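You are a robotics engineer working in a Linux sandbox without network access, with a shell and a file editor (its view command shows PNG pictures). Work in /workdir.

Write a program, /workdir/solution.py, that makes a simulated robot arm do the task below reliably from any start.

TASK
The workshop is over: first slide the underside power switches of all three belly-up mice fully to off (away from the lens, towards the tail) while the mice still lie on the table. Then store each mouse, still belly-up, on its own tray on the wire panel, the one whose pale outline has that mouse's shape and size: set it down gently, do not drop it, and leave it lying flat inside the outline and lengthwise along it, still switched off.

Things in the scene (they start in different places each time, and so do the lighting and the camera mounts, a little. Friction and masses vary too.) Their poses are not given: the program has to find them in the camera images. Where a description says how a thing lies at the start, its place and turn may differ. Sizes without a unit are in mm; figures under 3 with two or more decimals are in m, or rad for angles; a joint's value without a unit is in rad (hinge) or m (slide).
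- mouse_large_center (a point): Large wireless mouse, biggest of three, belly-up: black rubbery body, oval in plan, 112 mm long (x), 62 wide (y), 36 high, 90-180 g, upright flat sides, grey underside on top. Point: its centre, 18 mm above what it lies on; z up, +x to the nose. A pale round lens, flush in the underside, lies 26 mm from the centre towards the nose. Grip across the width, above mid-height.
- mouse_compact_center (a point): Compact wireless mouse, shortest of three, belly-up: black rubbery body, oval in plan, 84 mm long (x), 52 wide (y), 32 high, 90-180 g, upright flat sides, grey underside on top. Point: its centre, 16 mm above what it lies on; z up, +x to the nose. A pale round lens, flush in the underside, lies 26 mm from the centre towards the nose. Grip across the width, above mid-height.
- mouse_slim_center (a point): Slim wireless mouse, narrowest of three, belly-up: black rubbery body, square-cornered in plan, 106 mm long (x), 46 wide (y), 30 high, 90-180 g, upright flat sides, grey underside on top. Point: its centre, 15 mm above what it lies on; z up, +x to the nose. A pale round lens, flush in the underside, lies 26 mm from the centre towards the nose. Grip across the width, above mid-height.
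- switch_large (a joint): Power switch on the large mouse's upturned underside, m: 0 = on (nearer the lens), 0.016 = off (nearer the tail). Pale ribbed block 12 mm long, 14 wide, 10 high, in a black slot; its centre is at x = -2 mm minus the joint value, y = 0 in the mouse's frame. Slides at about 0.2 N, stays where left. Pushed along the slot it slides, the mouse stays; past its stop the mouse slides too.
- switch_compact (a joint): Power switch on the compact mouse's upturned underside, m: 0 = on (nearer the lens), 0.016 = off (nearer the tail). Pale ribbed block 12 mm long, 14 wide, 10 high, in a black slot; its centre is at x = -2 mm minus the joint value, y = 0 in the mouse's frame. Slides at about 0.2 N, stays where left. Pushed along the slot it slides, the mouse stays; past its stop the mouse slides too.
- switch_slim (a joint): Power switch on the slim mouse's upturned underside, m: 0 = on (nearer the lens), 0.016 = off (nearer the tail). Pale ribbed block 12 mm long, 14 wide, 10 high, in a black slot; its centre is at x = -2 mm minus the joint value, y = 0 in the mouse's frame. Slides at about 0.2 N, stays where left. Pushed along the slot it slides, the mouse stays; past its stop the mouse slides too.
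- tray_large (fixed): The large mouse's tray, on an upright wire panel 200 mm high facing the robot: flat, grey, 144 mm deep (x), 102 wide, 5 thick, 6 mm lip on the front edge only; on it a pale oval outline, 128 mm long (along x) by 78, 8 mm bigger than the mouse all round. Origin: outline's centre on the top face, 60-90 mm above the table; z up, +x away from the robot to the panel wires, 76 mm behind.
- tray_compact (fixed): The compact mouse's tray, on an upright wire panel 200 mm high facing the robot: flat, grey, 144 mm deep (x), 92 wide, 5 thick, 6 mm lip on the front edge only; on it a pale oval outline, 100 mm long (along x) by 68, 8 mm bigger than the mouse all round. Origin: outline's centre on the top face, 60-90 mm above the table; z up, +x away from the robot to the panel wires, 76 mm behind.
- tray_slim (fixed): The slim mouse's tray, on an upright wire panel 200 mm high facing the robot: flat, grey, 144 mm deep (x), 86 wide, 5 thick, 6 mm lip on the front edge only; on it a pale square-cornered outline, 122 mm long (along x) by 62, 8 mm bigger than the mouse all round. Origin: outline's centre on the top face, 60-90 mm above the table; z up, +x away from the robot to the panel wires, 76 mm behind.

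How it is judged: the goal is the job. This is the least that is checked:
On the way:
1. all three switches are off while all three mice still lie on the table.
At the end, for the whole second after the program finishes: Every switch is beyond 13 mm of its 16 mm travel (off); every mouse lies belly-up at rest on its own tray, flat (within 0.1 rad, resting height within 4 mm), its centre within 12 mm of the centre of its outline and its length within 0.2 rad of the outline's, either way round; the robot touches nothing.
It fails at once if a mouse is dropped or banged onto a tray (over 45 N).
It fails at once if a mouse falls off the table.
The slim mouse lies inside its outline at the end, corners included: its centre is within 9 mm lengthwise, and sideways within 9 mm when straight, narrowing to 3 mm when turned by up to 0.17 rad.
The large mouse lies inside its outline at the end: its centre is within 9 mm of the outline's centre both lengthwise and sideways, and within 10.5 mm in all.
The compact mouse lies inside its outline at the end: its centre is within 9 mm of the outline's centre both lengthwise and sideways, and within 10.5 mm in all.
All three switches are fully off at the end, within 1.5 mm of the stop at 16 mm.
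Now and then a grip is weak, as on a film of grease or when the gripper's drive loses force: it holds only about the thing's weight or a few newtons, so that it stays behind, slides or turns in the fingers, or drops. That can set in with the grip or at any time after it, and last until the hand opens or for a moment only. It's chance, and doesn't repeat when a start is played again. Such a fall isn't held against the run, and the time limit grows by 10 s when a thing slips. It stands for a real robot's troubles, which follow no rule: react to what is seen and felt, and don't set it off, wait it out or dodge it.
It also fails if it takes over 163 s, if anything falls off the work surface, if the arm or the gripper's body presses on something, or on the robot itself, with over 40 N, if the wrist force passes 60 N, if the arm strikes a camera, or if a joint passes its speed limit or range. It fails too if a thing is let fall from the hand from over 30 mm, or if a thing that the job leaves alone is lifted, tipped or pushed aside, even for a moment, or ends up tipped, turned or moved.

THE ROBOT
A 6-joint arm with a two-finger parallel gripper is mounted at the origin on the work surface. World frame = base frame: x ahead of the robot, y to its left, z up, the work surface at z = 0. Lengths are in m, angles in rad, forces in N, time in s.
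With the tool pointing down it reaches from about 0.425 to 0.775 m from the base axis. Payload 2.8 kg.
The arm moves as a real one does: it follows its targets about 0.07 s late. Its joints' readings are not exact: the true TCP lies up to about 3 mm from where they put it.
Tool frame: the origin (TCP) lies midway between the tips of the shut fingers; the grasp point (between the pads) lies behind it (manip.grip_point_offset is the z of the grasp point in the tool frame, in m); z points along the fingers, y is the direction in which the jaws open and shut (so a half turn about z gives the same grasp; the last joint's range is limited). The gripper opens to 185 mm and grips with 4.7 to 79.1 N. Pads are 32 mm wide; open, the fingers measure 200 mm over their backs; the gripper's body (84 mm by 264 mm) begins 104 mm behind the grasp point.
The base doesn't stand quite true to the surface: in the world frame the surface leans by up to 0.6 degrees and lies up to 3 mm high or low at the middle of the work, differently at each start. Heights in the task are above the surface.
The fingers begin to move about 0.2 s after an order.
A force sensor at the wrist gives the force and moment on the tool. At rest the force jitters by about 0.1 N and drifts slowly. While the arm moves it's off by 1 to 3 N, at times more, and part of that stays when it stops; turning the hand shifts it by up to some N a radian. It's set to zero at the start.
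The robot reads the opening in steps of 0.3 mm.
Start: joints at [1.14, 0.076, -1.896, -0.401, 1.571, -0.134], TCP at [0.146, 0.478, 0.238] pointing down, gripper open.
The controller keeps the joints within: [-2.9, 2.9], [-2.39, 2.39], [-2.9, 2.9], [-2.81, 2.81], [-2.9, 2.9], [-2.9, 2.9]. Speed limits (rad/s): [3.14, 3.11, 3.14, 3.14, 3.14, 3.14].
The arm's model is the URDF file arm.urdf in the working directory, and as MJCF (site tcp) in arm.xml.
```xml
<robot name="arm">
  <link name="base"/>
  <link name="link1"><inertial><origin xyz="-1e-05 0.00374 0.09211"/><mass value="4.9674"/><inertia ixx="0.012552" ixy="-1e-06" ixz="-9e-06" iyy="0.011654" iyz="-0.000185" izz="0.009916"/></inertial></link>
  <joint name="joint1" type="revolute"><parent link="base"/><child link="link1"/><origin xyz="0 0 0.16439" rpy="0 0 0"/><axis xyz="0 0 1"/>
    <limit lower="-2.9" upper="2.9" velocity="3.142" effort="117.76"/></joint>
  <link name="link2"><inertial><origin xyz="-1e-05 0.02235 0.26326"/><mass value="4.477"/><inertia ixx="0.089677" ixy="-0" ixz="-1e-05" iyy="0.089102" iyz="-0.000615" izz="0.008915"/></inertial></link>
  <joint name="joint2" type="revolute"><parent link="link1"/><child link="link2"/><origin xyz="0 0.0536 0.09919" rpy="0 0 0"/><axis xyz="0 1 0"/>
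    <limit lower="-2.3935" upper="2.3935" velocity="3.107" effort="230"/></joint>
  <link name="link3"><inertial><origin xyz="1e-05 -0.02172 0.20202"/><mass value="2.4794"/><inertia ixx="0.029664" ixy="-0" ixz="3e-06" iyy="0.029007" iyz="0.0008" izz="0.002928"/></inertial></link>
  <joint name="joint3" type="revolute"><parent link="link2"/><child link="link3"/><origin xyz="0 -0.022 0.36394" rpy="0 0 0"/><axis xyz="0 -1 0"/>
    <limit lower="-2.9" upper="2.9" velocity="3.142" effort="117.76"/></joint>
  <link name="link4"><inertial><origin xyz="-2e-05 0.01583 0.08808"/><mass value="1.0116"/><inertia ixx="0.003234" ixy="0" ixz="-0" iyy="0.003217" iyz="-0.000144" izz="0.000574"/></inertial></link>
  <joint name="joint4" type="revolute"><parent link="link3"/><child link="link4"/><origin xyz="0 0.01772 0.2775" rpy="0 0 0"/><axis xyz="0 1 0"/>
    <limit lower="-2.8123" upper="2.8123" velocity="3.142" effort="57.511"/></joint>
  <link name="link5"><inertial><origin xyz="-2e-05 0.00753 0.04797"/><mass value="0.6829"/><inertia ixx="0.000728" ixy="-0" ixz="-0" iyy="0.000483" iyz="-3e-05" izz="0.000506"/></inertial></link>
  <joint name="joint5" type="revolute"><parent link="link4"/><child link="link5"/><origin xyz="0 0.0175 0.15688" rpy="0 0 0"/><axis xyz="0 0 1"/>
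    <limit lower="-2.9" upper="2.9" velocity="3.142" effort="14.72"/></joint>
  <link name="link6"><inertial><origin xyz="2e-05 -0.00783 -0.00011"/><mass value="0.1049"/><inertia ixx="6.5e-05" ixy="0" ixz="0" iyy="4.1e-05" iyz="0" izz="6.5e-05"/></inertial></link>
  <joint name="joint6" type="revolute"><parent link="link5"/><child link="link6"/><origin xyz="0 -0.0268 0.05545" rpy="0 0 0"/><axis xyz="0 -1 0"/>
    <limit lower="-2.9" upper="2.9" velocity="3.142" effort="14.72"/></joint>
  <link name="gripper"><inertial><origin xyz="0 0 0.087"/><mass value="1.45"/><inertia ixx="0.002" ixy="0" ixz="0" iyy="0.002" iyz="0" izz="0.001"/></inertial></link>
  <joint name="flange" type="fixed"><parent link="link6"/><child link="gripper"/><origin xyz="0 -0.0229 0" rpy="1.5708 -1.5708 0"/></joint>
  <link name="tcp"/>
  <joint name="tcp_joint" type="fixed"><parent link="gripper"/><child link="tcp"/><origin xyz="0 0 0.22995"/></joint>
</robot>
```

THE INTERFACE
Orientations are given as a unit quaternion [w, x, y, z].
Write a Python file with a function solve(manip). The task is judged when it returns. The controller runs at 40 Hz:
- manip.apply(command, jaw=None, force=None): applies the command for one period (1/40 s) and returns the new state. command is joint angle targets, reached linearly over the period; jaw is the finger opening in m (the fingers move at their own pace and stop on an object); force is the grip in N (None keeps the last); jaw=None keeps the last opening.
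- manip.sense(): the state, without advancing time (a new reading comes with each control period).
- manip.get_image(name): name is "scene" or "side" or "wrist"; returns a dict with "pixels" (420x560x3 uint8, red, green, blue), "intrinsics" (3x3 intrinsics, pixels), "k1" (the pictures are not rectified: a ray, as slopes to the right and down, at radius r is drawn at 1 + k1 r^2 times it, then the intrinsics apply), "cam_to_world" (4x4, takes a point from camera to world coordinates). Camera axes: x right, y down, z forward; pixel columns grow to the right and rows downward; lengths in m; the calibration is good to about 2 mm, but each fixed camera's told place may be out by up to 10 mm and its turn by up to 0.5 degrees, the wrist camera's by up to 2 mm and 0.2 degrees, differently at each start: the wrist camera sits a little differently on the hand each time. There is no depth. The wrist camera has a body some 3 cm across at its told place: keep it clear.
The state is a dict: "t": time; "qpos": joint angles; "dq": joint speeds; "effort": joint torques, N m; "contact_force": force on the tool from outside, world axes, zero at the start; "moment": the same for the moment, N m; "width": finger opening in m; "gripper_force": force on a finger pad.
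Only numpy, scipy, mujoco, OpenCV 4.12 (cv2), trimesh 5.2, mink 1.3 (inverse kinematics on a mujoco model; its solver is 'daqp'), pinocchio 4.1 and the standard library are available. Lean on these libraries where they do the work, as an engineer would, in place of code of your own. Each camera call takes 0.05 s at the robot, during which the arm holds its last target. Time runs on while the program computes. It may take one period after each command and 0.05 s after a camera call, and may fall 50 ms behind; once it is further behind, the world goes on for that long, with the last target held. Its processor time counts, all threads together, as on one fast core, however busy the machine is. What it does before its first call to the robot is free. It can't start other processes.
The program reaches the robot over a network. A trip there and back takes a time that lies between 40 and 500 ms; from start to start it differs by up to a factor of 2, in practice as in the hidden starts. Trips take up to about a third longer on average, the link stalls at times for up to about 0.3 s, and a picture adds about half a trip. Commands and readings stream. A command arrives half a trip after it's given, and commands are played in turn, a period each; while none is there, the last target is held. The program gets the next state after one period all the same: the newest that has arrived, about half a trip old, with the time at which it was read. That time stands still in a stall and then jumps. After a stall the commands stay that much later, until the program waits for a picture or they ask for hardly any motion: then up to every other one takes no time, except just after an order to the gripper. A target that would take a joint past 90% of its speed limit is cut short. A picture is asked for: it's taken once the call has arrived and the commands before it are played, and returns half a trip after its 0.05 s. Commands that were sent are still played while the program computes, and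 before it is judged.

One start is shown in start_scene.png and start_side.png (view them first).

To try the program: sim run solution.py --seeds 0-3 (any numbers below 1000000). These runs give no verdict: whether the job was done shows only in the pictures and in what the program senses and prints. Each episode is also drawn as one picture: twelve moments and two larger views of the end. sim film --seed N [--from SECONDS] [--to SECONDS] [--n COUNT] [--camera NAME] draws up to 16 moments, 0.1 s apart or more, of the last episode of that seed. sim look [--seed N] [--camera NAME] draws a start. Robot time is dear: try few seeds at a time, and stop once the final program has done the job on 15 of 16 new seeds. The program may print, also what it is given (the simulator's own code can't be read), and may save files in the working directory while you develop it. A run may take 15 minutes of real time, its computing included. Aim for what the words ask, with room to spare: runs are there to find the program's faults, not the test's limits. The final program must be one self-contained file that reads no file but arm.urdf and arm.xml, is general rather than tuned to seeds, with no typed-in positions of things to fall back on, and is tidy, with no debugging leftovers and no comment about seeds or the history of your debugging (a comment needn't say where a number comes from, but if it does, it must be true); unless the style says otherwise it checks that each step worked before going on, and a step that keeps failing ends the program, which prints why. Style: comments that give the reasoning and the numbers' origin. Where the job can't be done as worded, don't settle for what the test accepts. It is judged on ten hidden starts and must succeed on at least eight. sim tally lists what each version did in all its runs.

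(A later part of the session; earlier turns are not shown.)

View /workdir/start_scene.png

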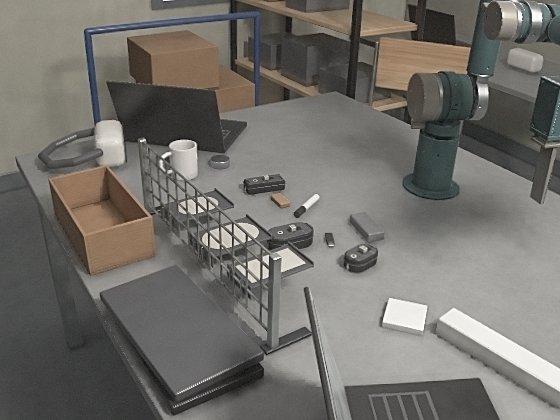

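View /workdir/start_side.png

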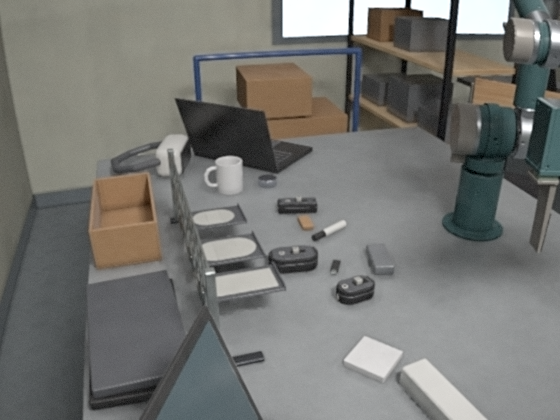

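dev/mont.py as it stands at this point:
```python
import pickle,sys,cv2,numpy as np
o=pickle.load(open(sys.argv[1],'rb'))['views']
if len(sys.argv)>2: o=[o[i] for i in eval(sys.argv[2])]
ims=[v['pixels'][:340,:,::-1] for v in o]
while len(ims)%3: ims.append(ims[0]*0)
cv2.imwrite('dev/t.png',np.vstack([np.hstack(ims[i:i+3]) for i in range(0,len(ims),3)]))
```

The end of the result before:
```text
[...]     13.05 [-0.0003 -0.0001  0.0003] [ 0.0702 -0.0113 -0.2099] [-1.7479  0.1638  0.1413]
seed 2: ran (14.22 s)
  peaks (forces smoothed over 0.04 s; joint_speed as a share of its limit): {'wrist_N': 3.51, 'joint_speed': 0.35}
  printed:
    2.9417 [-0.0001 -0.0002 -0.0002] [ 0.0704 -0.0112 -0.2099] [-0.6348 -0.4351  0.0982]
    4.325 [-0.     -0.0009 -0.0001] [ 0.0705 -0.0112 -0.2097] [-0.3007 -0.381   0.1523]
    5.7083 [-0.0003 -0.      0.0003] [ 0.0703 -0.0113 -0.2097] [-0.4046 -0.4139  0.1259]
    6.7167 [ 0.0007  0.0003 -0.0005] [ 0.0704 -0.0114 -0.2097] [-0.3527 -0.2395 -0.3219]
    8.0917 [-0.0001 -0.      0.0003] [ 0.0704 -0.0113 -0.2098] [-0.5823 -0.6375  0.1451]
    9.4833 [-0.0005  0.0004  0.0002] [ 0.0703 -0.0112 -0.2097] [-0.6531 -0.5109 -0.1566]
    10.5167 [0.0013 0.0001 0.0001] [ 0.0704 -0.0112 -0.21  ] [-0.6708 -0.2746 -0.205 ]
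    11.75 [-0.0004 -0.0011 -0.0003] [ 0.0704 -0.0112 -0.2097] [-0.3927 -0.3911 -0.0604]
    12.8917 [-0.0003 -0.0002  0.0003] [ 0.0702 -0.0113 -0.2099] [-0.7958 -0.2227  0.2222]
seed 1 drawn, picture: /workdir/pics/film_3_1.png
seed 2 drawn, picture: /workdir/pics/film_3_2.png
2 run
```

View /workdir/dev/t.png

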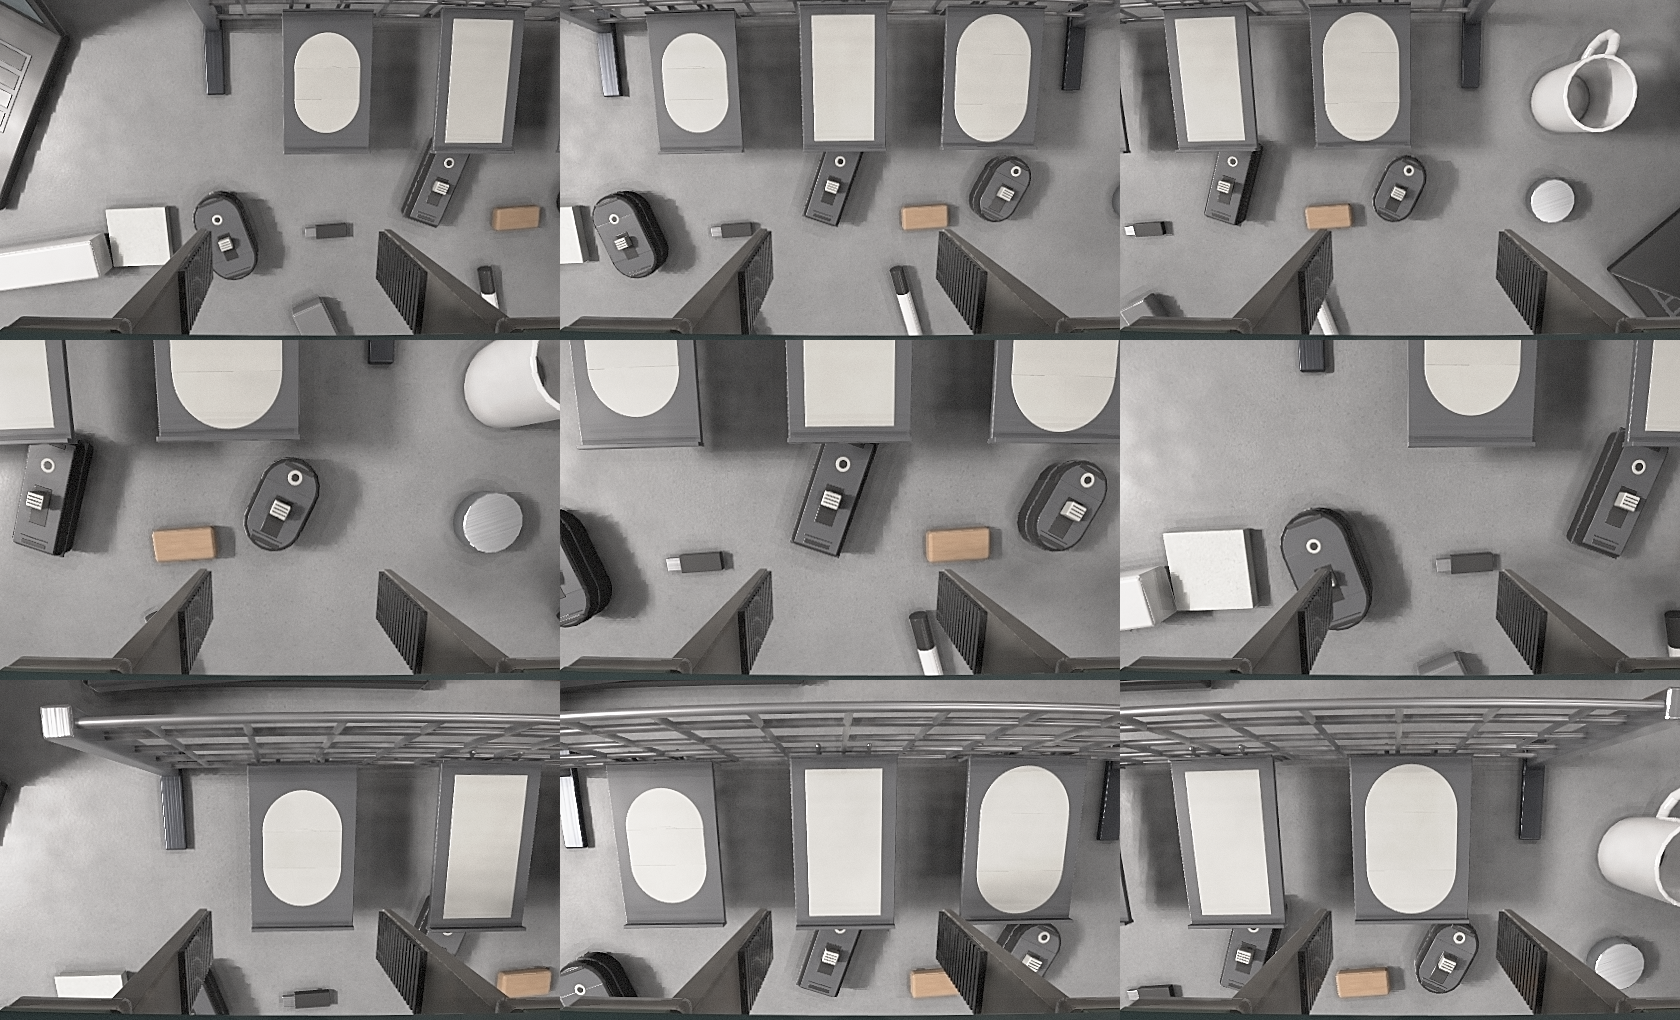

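```bash
cd /workdir; python dev/mont.py dev/s1.pkl; python - <<'E'
import pickle,cv2,numpy as np
o=pickle.load(open('dev/s0.pkl','rb'))['views']
c=[o[3]['pixels'][95:225,220:350],o[4]['pixels'][95:225,210:340],o[5]['pixels'][160:290,140:270]]
cv2.imwrite('dev/t2.png',cv2.resize(np.hstack(c)[...,::-1],None,fx=4.5,fy=4.5,interpolation=cv2.INTER_CUBIC))
E
```

View /workdir/dev/t.png

View /workdir/dev/t2.png

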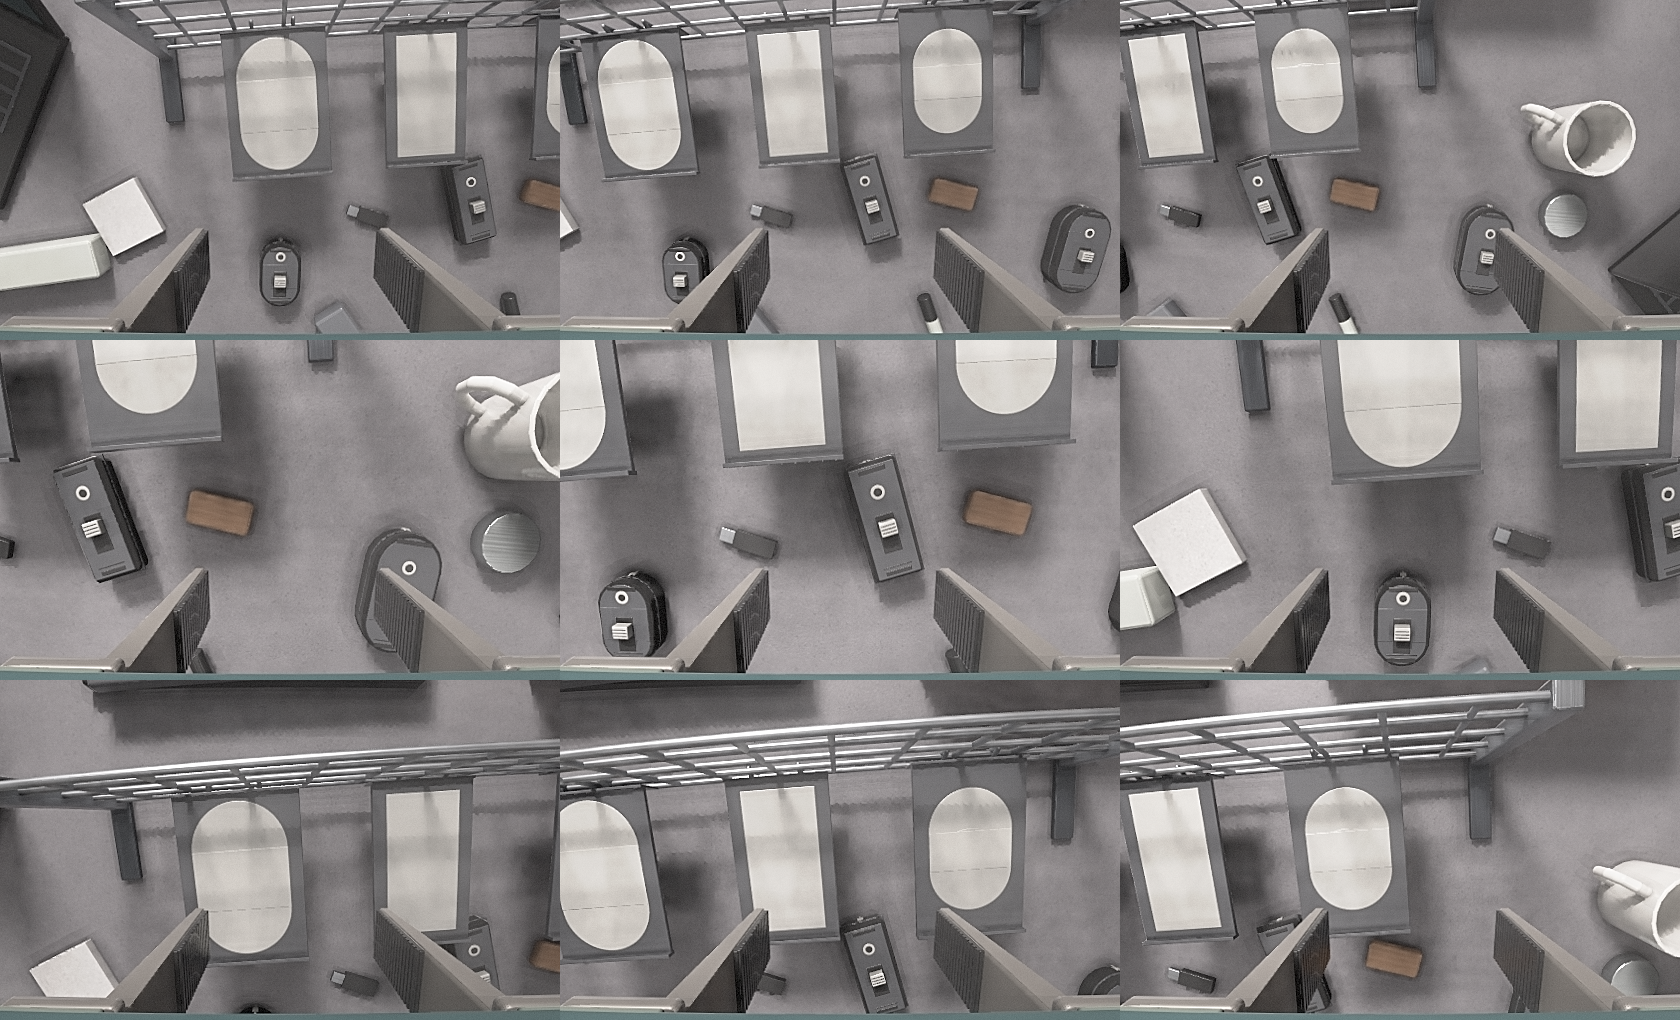

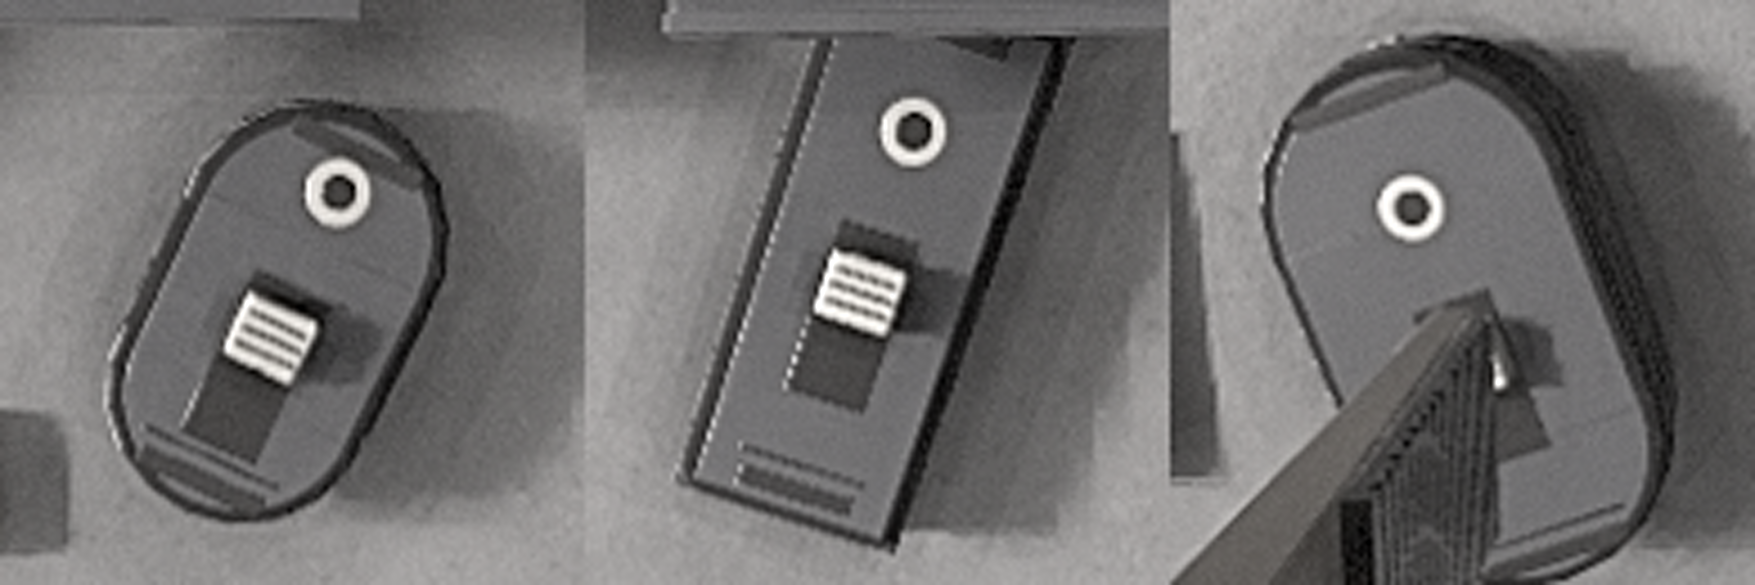

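```bash
cd /workdir; cat > dev/a1.py <<'E'
import pickle,numpy as np,cv2
from scipy.optimize import least_squares
np.set_printoptions(precision=4,suppress=True)
def proj(v,P):
    T=v['cam_to_world'];c=(P-T[:3,3])@T[:3,:3];s=c[...,:2]/c[...,2:];s=s*(1+v['k1']*(s**2).sum(-1,keepdims=True));K=v['intrinsics'];return s*K[0,0]+K[:2,2]
def bp(im,uv,z):
    p=cv2.undistortPoints(np.array([[uv]],float),im['intrinsics'],np.array([im['k1'],0,0,0]))[0,0]
    T=im['cam_to_world']; d=T[:3,:3]@[*p,1]; return T[:3,3]+d*(z-T[2,3])/d[2]
rows=[]
for f,L in [('s0',[(3,(295,137),(279,171),.032),(4,(283,124),(270,160),.030),(1,(54,219),(63,243),.036)]),('s1',[(5,(283,258),(283,293),.032),(4,(317,152),(328,188),.030),(1,(530,233),(524,257),.036)])]:
    o=pickle.load(open(f'dev/{f}.pkl','rb'))['views']; r=[]
    for i,l,s,z in L:
        v=o[i];a=bp(v,l,z);b=bp(v,s,z+.01);yaw=np.arctan2(*(a-b)[1::-1]);ex=np.array([np.cos(yaw),np.sin(yaw),0]);ey=np.array([-ex[1],ex[0],0]);c=a-.026*ex
        print(c,yaw)
        X,Y=np.meshgrid(np.arange(65,-65,-.2)/1e3,np.arange(45,-45,-.2)/1e3,indexing='ij')
        uv=proj(v,c+X[...,None]*ex+Y[...,None]*ey).astype('f4')
        im=cv2.remap(v['pixels'][...,::-1].copy(),uv,None,cv2.INTER_CUBIC)
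        for k in range(25,650,50): im[k,:15]=(0,0,255)
        for k in range(25,450,50): im[:15,k]=(0,0,255)
        r.append(im)
    rows.append(np.hstack(r))
    print(bp(o[4],(290,103),.075))
cv2.imwrite('dev/t.png',np.vstack(rows))
E
python dev/a1.py
```

View /workdir/dev/t.png

```text
[ 0.504  -0.1923  0.032 ] -0.45260472586690337
[0.5132 0.0146 0.03  ] -0.3527922276924224
[0.4459 0.2708 0.036 ] 0.45910276828156166
[0.551  0.0015 0.075 ]
[0.3945 0.2054 0.032 ] 1.7503577819576825e-05
[ 0.4896 -0.0307  0.03  ] 0.2926263898969016
[ 0.4261 -0.2957  0.036 ] -0.3548730192786071
[0.5509 0.0016 0.075 ]
```

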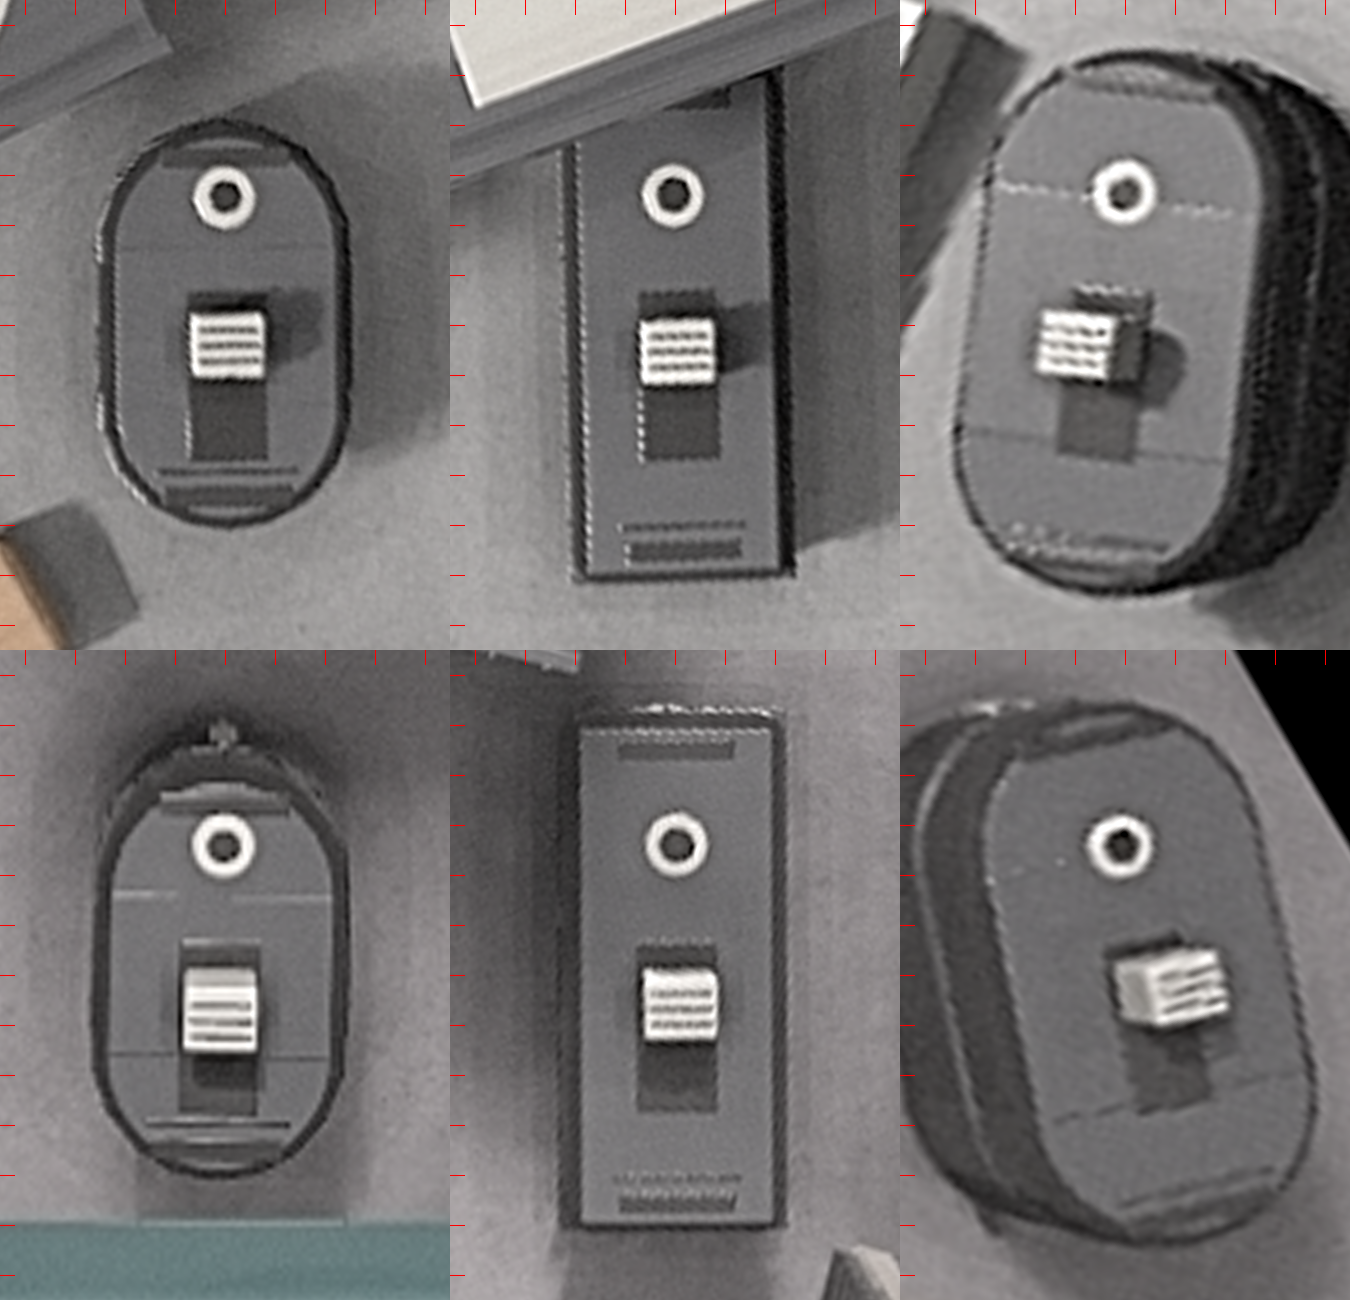

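```bash
cd /workdir; cat > dev/plot.py <<'E'
import numpy as np,cv2
def plot(t,series,fn='dev/t.png',W=1600,H=200):
    rows=[]
    for name,Y in series:
        Y=np.array(Y,float).reshape(len(t),-1); im=np.full((H,W,3),255,'u1'); lo,hi=Y.min(),Y.max()+1e-9
        X=((np.array(t)-t[0])/(t[-1]-t[0])*(W-1))
        st=max(1,int((t[-1]-t[0])/30))
        for k in np.arange(np.ceil(t[0]),t[-1],st):
            x=int((k-t[0])/(t[-1]-t[0])*(W-1)); im[:,x]=220; cv2.putText(im,'%d'%k,(x,H-3),0,.35,(0,0,0))
        for j in range(Y.shape[1]):
            cv2.polylines(im,[np.c_[X,(H-12)-(Y[:,j]-lo)/(hi-lo)*(H-24)].astype('i4')],False,[(0,0,220),(0,150,0),(220,0,0),(0,150,200),(150,0,150),(0,0,0)][j])
        cv2.putText(im,'%s [%.4g, %.4g]'%(name,lo,hi),(3,12),0,.45,(0,0,0)); im[-1]=0; rows.append(im)
    cv2.imwrite(fn,np.vstack(rows))
E
cat > dev/a2.py <<'E'
import pickle,numpy as np,mujoco
from plot import plot
m=mujoco.MjModel.from_xml_path('arm.xml');d=mujoco.MjData(m)
def fk(q): d.qpos[:]=q;mujoco.mj_kinematics(m,d);return d.site_xpos[0].copy()
L=pickle.load(open('dev/s1.pkl','rb'))['log']
t=[s['t'] for q,s in L]
plot(t,[('p',[fk(s['qpos']) for q,s in L]),('err',[np.clip(fk(s['qpos'])-fk(q),-.004,.004) for q,s in L]),('F',[s['contact_force'] for q,s in L]),('M',[s['moment'] for q,s in L]),('dt',np.r_[0,np.diff(t)])])
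E
python dev/a2.py
```

View /workdir/dev/t.png

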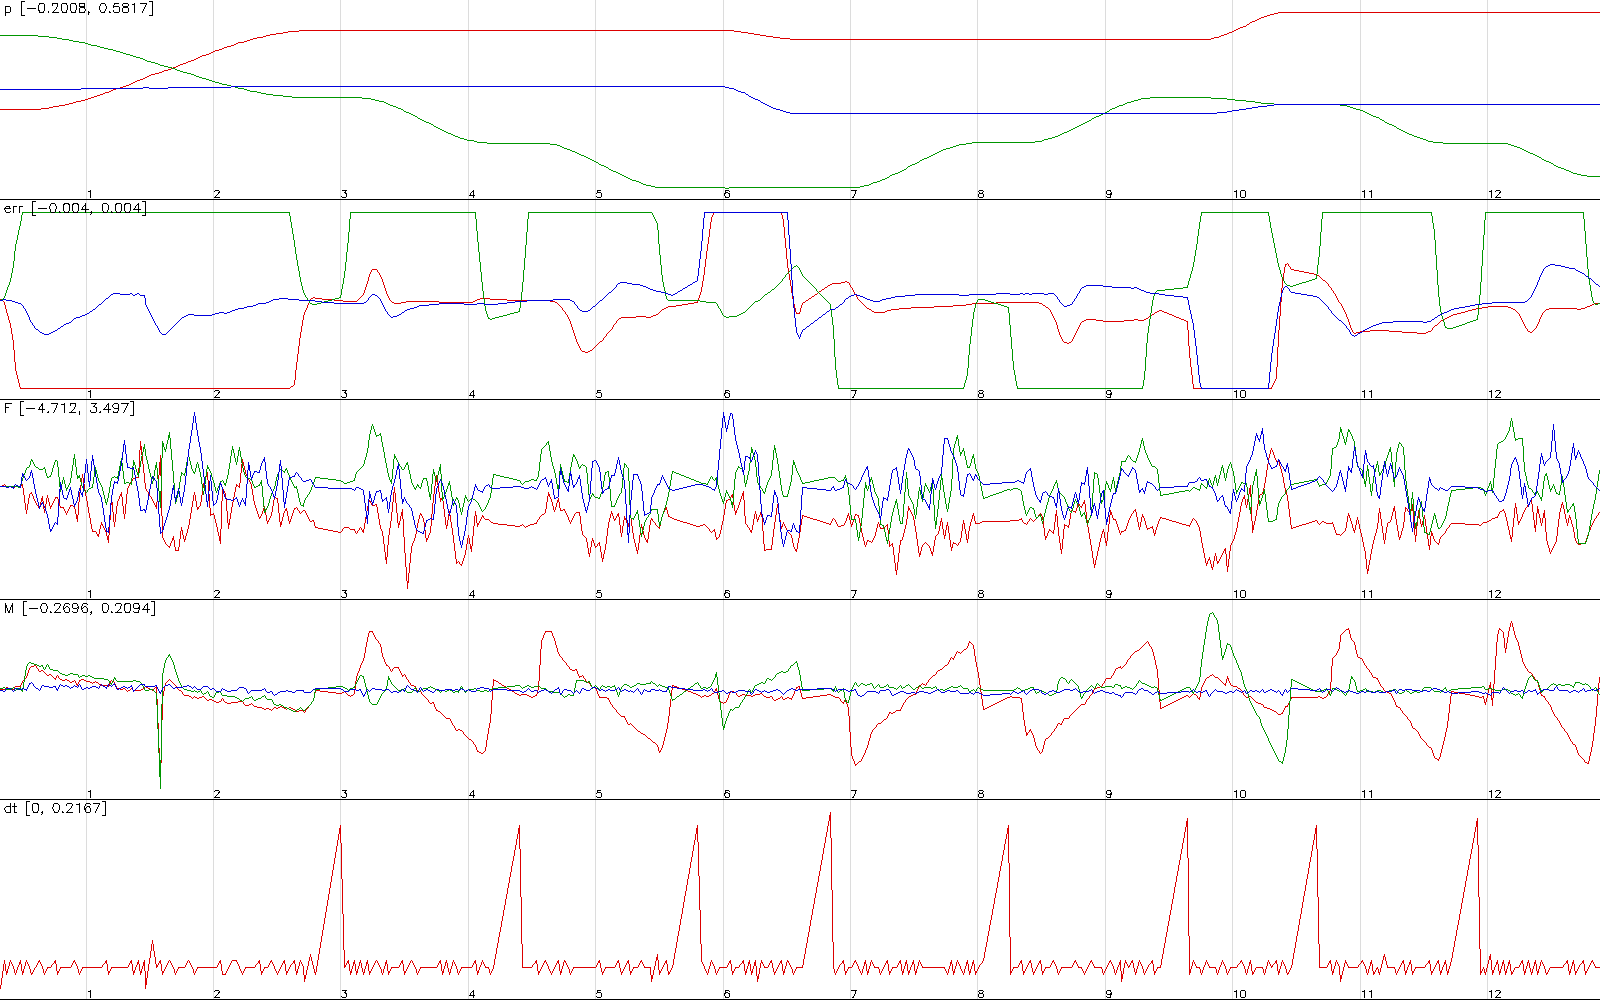

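```bash
cd /workdir; cat > dev/vision.py <<'E'
import itertools
from dataclasses import dataclass

import cv2
import mink
import mujoco
import numpy as np
from scipy.ndimage import gaussian_filter1d
from scipy.optimize import least_squares
from scipy.spatial.transform import Rotation

cv2.setNumThreads(1)  # all threads' processor time counts, so more threads gain nothing

# ---------------------------------------------------------------- the things (m, rad)


@dataclass(frozen=True)
class Kind:
    """One of the three mice and its tray; sizes from the task description."""
    name: str
    length: float
    width: float
    height: float
    oval: bool
    tray_width: float


KINDS = (Kind("large", 0.112, 0.062, 0.036, True, 0.102),
         Kind("compact", 0.084, 0.052, 0.032, True, 0.092),
         Kind("slim", 0.106, 0.046, 0.030, False, 0.086))

# From the task description. A mouse's frame here has its origin in the middle of the
# upturned underside (the face the camera sees), x to the nose and z up.
LENS_X = 0.026
SWITCH_ON_X, SWITCH_TRAVEL = -0.002, 0.016
SWITCH_LENGTH, SWITCH_WIDTH, SWITCH_HEIGHT = 0.012, 0.014, 0.010
OUTLINE_MARGIN = 0.008
TRAY_FRONT, TRAY_BACK = -0.068, 0.076  # 144 mm deep, ending at the wires 76 mm behind the origin
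TRAY_LEVEL = 0.075                     # middle of the 60-90 mm range
LIP, PANEL_HEIGHT = 0.006, 0.200
PAD_WIDTH, FINGER_TIP = 0.032, 0.0075  # tip thickness: (200 mm over the backs - 185 mm open) / 2
BODY_SIZE, BODY_BEHIND_GRASP = (0.084, 0.264), 0.104

# Measured on rectified wrist pictures: the lens is a pale ring round a dark centre, and the
# grey underside ends at a black rim a little inside the body's outline.
LENS_INNER, LENS_OUTER = 0.0032, 0.0062
UNDERSIDE_INSET = 0.004
BODY_ROW = 326  # the gripper's body fills the wrist picture from about row 332 down


class StepFailed(Exception):
    """A step that cannot be done, or keeps failing; the message says why."""


# ---------------------------------------------------------------- geometry


def flat_pose(position, yaw):
    pose = np.eye(4)
    pose[:3, :3] = Rotation.from_rotvec([0, 0, yaw]).as_matrix()
    pose[:3, 3] = position
    return pose


def place(pose, points):
    """Points given in the frame `pose`, in that frame's parent."""
    return np.asarray(points, float) @ pose[:3, :3].T + pose[:3, 3]


def yaw_of(pose):
    return np.arctan2(pose[1, 0], pose[0, 0])


def nearest_turn(yaw, reference):
    """`yaw` plus the number of half turns that brings it closest to `reference`."""
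    return reference + (yaw - reference + np.pi / 2) % np.pi - np.pi / 2


def contour(length, width, oval, spacing=0.003):
    """Points and outward normals round a rectangle, or an 'oval' (straight sides, round ends)."""
    straight = length - width if oval else length - 2 * spacing
    xs = np.linspace(-straight / 2, straight / 2, int(straight / spacing) + 1)
    rows = [(x, width / 2, 0, 0, 1, 0) for x in xs]
    if oval:
        for a in np.linspace(-np.pi / 2, np.pi / 2, int(np.pi * width / 2 / spacing) + 2)[1:-1]:
            c, s = np.cos(a), np.sin(a)
            rows.append((straight / 2 + c * width / 2, s * width / 2, 0, c, s, 0))
    else:
        ys = np.linspace(spacing - width / 2, width / 2 - spacing, int(width / spacing) - 1)
        rows += [(length / 2, y, 0, 1, 0, 0) for y in ys]
    half = np.array(rows)
    whole = np.vstack([half, -half])
    return whole[:, :3], whole[:, 3:]


def underside_edges(kind):
    """The step from grey underside to black rim, without the ends where dark feet blur it."""
    points, normals = contour(kind.length - 2 * UNDERSIDE_INSET, kind.width - 2 * UNDERSIDE_INSET,
                              kind.oval)
    keep = np.abs(normals[:, 0]) < (0.8 if kind.oval else 1.1)
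    return points[keep], normals[keep]


def mouse_edges(kind):
    """All pale-to-dark steps that are fixed on a mouse: the rim and both edges of the lens."""
    points, normals = underside_edges(kind)
    angles = np.linspace(0, 2 * np.pi, 16, endpoint=False)
    spokes = np.c_[np.cos(angles), np.sin(angles), 0 * angles]
    lens = np.array([LENS_X, 0, 0])
    return (np.vstack([points, lens + LENS_OUTER * spokes, lens + LENS_INNER * spokes]),
            np.vstack([normals, spokes, -spokes]))


def outline_edges(kind):
    return contour(kind.length + 2 * OUTLINE_MARGIN, kind.width + 2 * OUTLINE_MARGIN, kind.oval,
                   spacing=0.005)


# ---------------------------------------------------------------- vision


class View:
    """A wrist picture with its camera model. Pixels that show the hand itself are NaN."""

    def __init__(self, image, hand, opening):
        self.hand = hand
        self.camera = np.array(image["cam_to_world"])
        self.origin = self.camera[:3, 3]
        self.intrinsics, self.k1 = np.array(image["intrinsics"]), image["k1"]
        self.whole = cv2.cvtColor(image["pixels"], cv2.COLOR_RGB2GRAY).astype(np.float32)
        hidden = np.zeros(self.whole.shape, np.uint8)
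        hidden[BODY_ROW:] = 1
        for side in (-1, 1):
            # Each finger as a wedge that thickens towards the body, padded for the mount error.
            corners = [(x, side * (opening / 2 + y), z) for x in (-0.018, 0.018)
                       for y, z in ((-0.002, 0), (0.010, 0), (-0.002, -0.11), (0.020, -0.11))]
            pixels = self.project(place(hand, corners)).astype(np.int32)
            cv2.fillConvexPoly(hidden, cv2.convexHull(pixels), 1)
        self.grey = np.where(hidden, np.float32(np.nan), self.whole)

    def project(self, points):
        local = (points - self.origin) @ self.camera[:3, :3]
        slopes = local[..., :2] / local[..., 2:]
        # Far outside the picture the distortion formula folds back, so its radius is capped.
        radius2 = np.minimum((slopes ** 2).sum(-1, keepdims=True), 1.5)
        return slopes * (1 + self.k1 * radius2) * np.diag(self.intrinsics)[:2] + self.intrinsics[:2, 2]

    def ray(self, pixel):
        slopes = cv2.undistortPoints(np.array([[pixel]], float), self.intrinsics,
                                     np.array([self.k1, 0, 0, 0]))[0, 0]
        direction = self.camera[:3, :3] @ [*slopes, 1]
        return direction / np.linalg.norm(direction)

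    def sample(self, points):
        """Brightness at world points (any array shape ending in 3); NaN where not seen."""
        pixels = self.project(points).astype(np.float32)
        values = cv2.remap(self.grey, pixels.reshape(-1, pixels.shape[-2], 2), None,
                           cv2.INTER_LINEAR, borderValue=np.nan)
        return values.reshape(pixels.shape[:-1])

    def lens_rays(self, levels):
        """Directions in which something looks like a lens lying near one of the given heights."""
        match = np.zeros_like(self.whole)
        for level in levels:
            scale = self.intrinsics[0, 0] / (self.origin[2] - level)  # pixels per metre
            half = int(1.45 * LENS_OUTER * scale)
            radius = np.hypot(*np.mgrid[-half:half + 1, -half:half + 1])
            # Centre, ring and underside are about 55, 235 and 105 grey; only the ratios matter.
            template = (55 + 180 * np.clip(radius - LENS_INNER * scale + 0.5, 0, 1)
                        - 130 * np.clip(radius - LENS_OUTER * scale + 0.5, 0, 1))
            found = cv2.matchTemplate(self.whole, template.astype(np.float32), cv2.TM_CCOEFF_NORMED)
            match = np.maximum(match, np.pad(found, half))
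        peaks = (match > 0.6) & (match == cv2.dilate(match, np.ones((9, 9)))) & ~np.isnan(self.grey)
        return [self.ray((u, v)) for v, u in np.argwhere(peaks)]


def find_steps(view, points, normals, reach):
    """Search along each normal for the sharpest pale-to-dark step.

    Returns which points were seen at all, which show a step, and the steps' pixels."""
    offsets = np.linspace(-reach - 0.001, reach + 0.001, 49)
    spacing = offsets[1] - offsets[0]
    profiles = view.sample(points[:, None] + offsets[:, None] * normals[:, None])
    seen = ~np.isnan(profiles).any(1)
    fall = -gaussian_filter1d(np.nan_to_num(profiles), 0.0005 / spacing, axis=1, order=1,
                              mode="nearest") * 0.001 / spacing  # grey levels per mm
    fall[:, np.abs(offsets) > reach] = 0
    best = fall.argmax(1)
    found = seen & (fall.max(1) > 7)  # pixel noise gives about half of this
    return seen, found, view.project(points + offsets[best, None] * normals)


def fit_edges(views, edges, pose, spread, reaches=(0.004, 0.002)):
    """Adjust `pose` until the model's edges lie on brightness steps in all views.

    `spread` is how far each of x, y, z, roll, pitch, yaw may plausibly move. Returns the pose
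    and the support: the share of visible edge points with a step within one pixel."""
    points, normals = edges
    start, spread, change = pose, np.array(spread), np.zeros(6)

    def moved(change):
        step = np.eye(4)
        step[:3, :3] = cv2.Rodrigues(change[3:] * spread[3:])[0]
        step[:3, 3] = change[:3] * spread[:3]
        return start @ step

    def misses(change):
        world = place(moved(change), points)
        return np.concatenate([((view.project(world[found]) - pixels) * across).sum(1)
                               for view, found, pixels, across in matches])

    for reach in reaches:
        world, turned = place(pose, points), normals @ pose[:3, :3].T
        matches, visible = [], 0
        for view in views:
            seen, found, pixels = find_steps(view, world, turned, reach)
            across = view.project(world + 0.001 * turned) - view.project(world)
            across /= np.linalg.norm(across, axis=1, keepdims=True)
            matches.append((view, found, pixels[found], across[found]))
            visible += seen.sum()
        if visible < len(points) / 3:
            return pose, 0.0
        change = least_squares(lambda c: np.r_[misses(c), 0.5 * c], change, loss="soft_l1",
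                               f_scale=0.5, max_nfev=12, ftol=1e-4).x
        pose = moved(change)
    return pose, (np.abs(misses(change)) < 1).sum() / visible


def find_trays(views):
    """Pose of each pale outline: a coarse template search, then an edge fit in all views."""
    cell = 0.003
    xs, ys = np.arange(0.35, 0.85, cell), np.arange(-0.5, 0.5, cell)  # a little over the reach
    grid = np.stack([*np.meshgrid(xs, ys, indexing="ij"), np.full((len(xs), len(ys)), TRAY_LEVEL)], -1)
    plans = [np.nan_to_num(view.sample(grid), nan=100) for view in views]
    trays = {}
    for kind in KINDS:
        edges = outline_edges(kind)
        half = np.array([kind.length / 2 + 0.018, kind.width / 2 + 0.020]) // cell
        candidates = []
        for yaw in np.linspace(-0.3, 0.3, 7):  # the panel faces the robot
            corners = place(flat_pose([0, 0, 0], yaw), edges[0])[:, :2] / cell + half
            template = np.zeros((2 * half + 1).astype(int), np.uint8)
            cv2.fillConvexPoly(template, cv2.convexHull(np.int32(16 * corners[:, ::-1])), 255,
                               cv2.LINE_AA, 4)
            for plan in plans:
                match = cv2.matchTemplate(plan, np.float32(template), cv2.TM_CCOEFF_NORMED)
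                _, score, _, (column, row) = cv2.minMaxLoc(match)
                candidates.append((score, yaw, grid[row + int(half[0]), column + int(half[1])]))
        for _, yaw, centre in sorted(candidates, key=lambda c: -c[0])[:6]:
            pose, support = fit_edges(views, edges, flat_pose(centre, yaw),
                                      (0.02, 0.02, 0.02, 0.01, 0.01, 0.2), (0.010, 0.005, 0.002))
            if support > 0.7:
                trays[kind] = flat_pose(pose[:3, 3], nearest_turn(yaw_of(pose), 0))
                print('tray',kind.name,pose[:3,3],yaw_of(pose),support)
                break
    return trays


def find_lenses(views):
    """Points where lens-like spots in two views meet, at a height at which a mouse can lie."""
    rays = [[(view.origin, ray) for ray in view.lens_rays((0.035, 0.11))] for view in views]
    meetings = []
    for first, second in itertools.combinations(rays, 2):
        for (a, along_a), (b, along_b) in itertools.product(first, second):
            s, t = np.linalg.lstsq(np.c_[along_a, -along_b], b - a, rcond=None)[0]
            on_a, on_b = a + s * along_a, b + t * along_b
            if np.linalg.norm(on_a - on_b) < 0.004 and 0.015 < on_a[2] < 0.15:
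                meetings.append((np.linalg.norm(on_a - on_b), (on_a + on_b) / 2))
    lenses = []
    for _, point in sorted(meetings, key=lambda m: m[0]):
        if all(np.linalg.norm(point - other) > 0.012 for other in lenses):
            lenses.append(point)
    return lenses


def guess_yaw(views, lens, kind):
    """The heading about a known lens that best shows a pale switch behind it and a dark rim."""
    yaws = np.linspace(-np.pi, np.pi, 180, endpoint=False)
    turns = Rotation.from_rotvec(np.outer(yaws, [0, 0, 1])).as_matrix()

    def brightness(points):
        world = lens + (np.array(points) - [LENS_X, 0, 0]) @ turns.transpose(0, 2, 1)
        return np.ma.masked_invalid([view.sample(world) for view in views]).mean(0)

    points, normals = underside_edges(kind)
    rim = np.clip(brightness(points - 0.0015 * normals) - brightness(points + 0.0015 * normals), -30, 30)
    tops = [brightness([(SWITCH_ON_X - slid + x, y, SWITCH_HEIGHT)
                        for x in np.linspace(-0.005, 0.005, 5) for y in np.linspace(-0.006, 0.006, 5)])
            for slid in np.linspace(0, SWITCH_TRAVEL, 5)]
    flanks = brightness([(x, y, 0) for x in np.linspace(-0.02, 0.02, 7) for y in (-0.014, 0.014)])
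    switch = np.ma.max([top.mean(1) for top in tops], axis=0) - flanks.mean(1)
    return yaws[np.ma.argmax(switch - flanks.std(1) + 3 * rim.mean(1))]


def find_mice(views, kinds=KINDS, near=None):
    """Poses of the belly-up mice that show in at least two of the views."""
    mice = {}
    for lens in find_lenses(views):
        if near is not None and np.linalg.norm(lens[:2] - near[:2]) > 0.07:
            continue
        fits = []
        for kind in KINDS:
            pose = flat_pose(lens, guess_yaw(views, lens, kind)) @ flat_pose([-LENS_X, 0, 0], 0)
            fits.append((*fit_edges(views, mouse_edges(kind), pose,
                                    (0.01, 0.01, 0.01, 0.02, 0.02, 0.2), (0.003, 0.0015)), kind))
        pose, support, kind = max(fits, key=lambda fit: fit[1])
        print('lens',lens,[round(f[1],2) for f in fits],kind.name,pose[:3,3],yaw_of(pose),pose[2,:2])
        if kind in kinds and support > mice.get(kind, (None, 0.6))[1]:
            mice[kind] = pose, support
    return {kind: pose for kind, (pose, _) in mice.items()}


def read_switch(view, mouse):
    """How far the switch has been slid, from the end of its pale top that faces away from the camera."""
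    xs = np.arange(-0.034, 0.014, 0.0002)
    strip = np.stack(np.meshgrid(xs, np.linspace(-0.004, 0.004, 5), [SWITCH_HEIGHT]), -1)[:, :, 0]
    profile = view.sample(place(mouse, strip)).mean(0)
    if np.isnan(profile).any():
        return None
    pale = xs[profile > (profile.max() + np.percentile(profile, 30)) / 2]
    camera_x = place(np.linalg.inv(mouse), view.origin)[0]
    centre = pale[0] + SWITCH_LENGTH / 2 if camera_x > pale.mean() else pale[-1] - SWITCH_LENGTH / 2
    print('   pale',pale[0],pale[-1],camera_x)
    return SWITCH_ON_X - centre
E
cat > dev/a3.py <<'E'
import pickle,time,sys
from vision import *
np.set_printoptions(precision=4,suppress=True)
for f in ['s0','s1']:
    V=[View(v,v['tcp'],.1) for v in pickle.load(open(f'dev/{f}.pkl','rb'))['views']]
    for sl in [slice(0,3),slice(6,9)]:
        t=time.time();find_trays(V[sl]);print('t',time.time()-t)
    for sl in [slice(0,3),slice(3,6)]:
        t=time.time();M=find_mice(V[sl]);print('t',time.time()-t)
        for k,p in M.items(): print(k.name,[read_switch(v,p) for v in V[sl]])
E
python dev/a3.py
```

```text
tray large [ 0.626  -0.1523  0.0655] 0.011215843107281675 1.0
tray compact [0.6215 0.1584 0.0646] 0.010878867318069495 1.0
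tray slim [0.6236 0.0029 0.0738] 0.010333870774297557 1.0
t 0.2891824245452881
tray large [ 0.6259 -0.1516  0.0657] 0.013168578004330486 1.0
tray compact [0.6214 0.1589 0.0646] 0.01184108014622711 1.0
tray slim [0.6235 0.0035 0.074 ] 0.01243912155531166 0.9803921568627451
t 0.2616267204284668
lens [0.4694 0.2818 0.0369] [np.float64(0.97), np.float64(0.52), np.float64(0.45)] large [0.4447 0.2736 0.036 ] 0.34092329933292775 [ 0.0037 -0.005 ]
lens [0.538  0.0058 0.0311] [np.float64(0.45), np.float64(0.59), np.float64(0.89)] slim [0.5129 0.0143 0.0295] -0.3270169187370707 [0.0103 0.0016]
lens [ 0.527  -0.2027  0.034 ] [np.float64(0.52), np.float64(0.99), np.float64(0.4)] compact [ 0.5033 -0.192   0.0315] -0.45136649384829924 [-0.0031 -0.0028]
t 0.5984957218170166
   pale -0.010600000000000144 0.0019999999999997797 0.09913352554555632
   pale -0.00960000000000015 0.0019999999999997797 0.032229216872756816
large [np.float64(0.002600000000000144), np.float64(0.00160000000000015), None]
   pale -0.011000000000000142 0.0003999999999997894 -0.004260724704598207
   pale -0.010400000000000145 0.0015999999999997822 0.06046425650734771
   pale -0.00960000000000015 0.0019999999999997797 0.12354793520672308
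slim [np.float64(0.0030000000000001414), np.float64(0.002400000000000145), np.float64(0.00160000000000015)]
   pale -0.009400000000000151 0.0021999999999997785 -0.028913288876783017
   pale -0.008600000000000156 0.0033999999999997713 0.05706913601943009
compact [None, np.float64(0.0018000000000002216), np.float64(0.000600000000000156)]
lens [0.5379 0.0056 0.0311] [np.float64(0.38), np.float64(0.48), np.float64(0.78)] slim [0.5129 0.0142 0.0298] -0.32508474118668074 [ 0.0074 -0.0006]
lens [ 0.5268 -0.2037  0.031 ] [np.float64(0.4), np.float64(0.99), np.float64(0.43)] compact [ 0.5034 -0.192   0.0315] -0.45080353717537636 [ 0.0001 -0.0056]
t 0.4123671054840088
   pale -0.009200000000000153 0.0019999999999997797 0.08440162312399435
   pale -0.010200000000000146 0.0013999999999997834 0.019569938597502
   pale -0.01120000000000014 0.0003999999999997894 -0.04501901273462816
slim [np.float64(0.0012000000000001523), np.float64(0.0022000000000001463), np.float64(0.0036000000000002107)]
   pale -0.008400000000000157 0.0031999999999997725 0.02361820173769691
   pale -0.009400000000000151 0.0021999999999997785 -0.06438695142671136
compact [np.float64(0.0004000000000001572), np.float64(0.0018000000000002216), None]
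tray large [0.598  0.2098 0.0851] 0.06870312311487464 1.0
tray compact [ 0.6205 -0.1002  0.0829] 0.07425152313371404 1.0
tray slim [0.609  0.0548 0.0693] 0.07133562794703642 1.0
t 0.2747611999511719
tray large [0.5979 0.2099 0.0852] 0.07451685141467047 1.0
tray compact [ 0.6205 -0.0999  0.0834] 0.07242747973639453 1.0
tray slim [0.609  0.0549 0.0696] 0.07266536890517789 1.0
t 0.2515525817871094
lens [ 0.4507 -0.3026  0.0372] [np.float64(0.97), np.float64(0.53), np.float64(0.46)] large [ 0.4255 -0.2983  0.0378] -0.15344602705077148 [-0.0113  0.0011]
lens [ 0.5142 -0.0225  0.0329] [np.float64(0.46), np.float64(0.62), np.float64(0.99)] slim [ 0.4895 -0.0305  0.0305] 0.2929451886364565 [-0.0041  0.0158]
lens [0.4202 0.2061 0.0318] [np.float64(0.5), np.float64(1.0), np.float64(0.54)] compact [0.3948 0.2065 0.0328] -0.021862699552727908 [-0.0026 -0.0056]
t 0.5816755294799805
   pale -0.007800000000000161 0.004399999999999765 0.09150779711115786
large [None, np.float64(-0.0001999999999998392), None]
   pale -0.010600000000000144 0.0023999999999997773 0.14545226677342982
   pale -0.010400000000000145 0.0019999999999997797 0.08770215659705749
   pale -0.010400000000000145 0.001799999999999781 0.029485633728666194
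slim [np.float64(0.002600000000000144), np.float64(0.002400000000000145), np.float64(0.002400000000000145)]
   pale -0.009800000000000149 0.004599999999999764 0.17436382246805082
compact [np.float64(0.0018000000000001487), None, None]
lens [ 0.5146 -0.023   0.0319] [np.float64(0.5), np.float64(0.62), np.float64(0.94)] slim [ 0.4898 -0.0307  0.0313] 0.29575853307021366 [-0.0026 -0.    ]
lens [0.4217 0.2054 0.0347] [np.float64(0.5), np.float64(0.99), np.float64(0.45)] compact [0.3951 0.2063 0.0335] -0.017810856624872633 [-0.003   0.0035]
t 0.4045283794403076
   pale -0.010400000000000145 0.0011999999999997846 -0.006976176703301917
   pale -0.010200000000000146 0.0019999999999997797 0.05007203157565565
slim [np.float64(0.0028000000000002155), np.float64(0.0022000000000001463), None]
   pale -0.030400000000000024 0.00519999999999976 0.13756515214964354
   pale -0.009800000000000149 0.004999999999999762 0.13340189837092292
compact [None, np.float64(0.022400000000000024), np.float64(0.0018000000000001487)]
```

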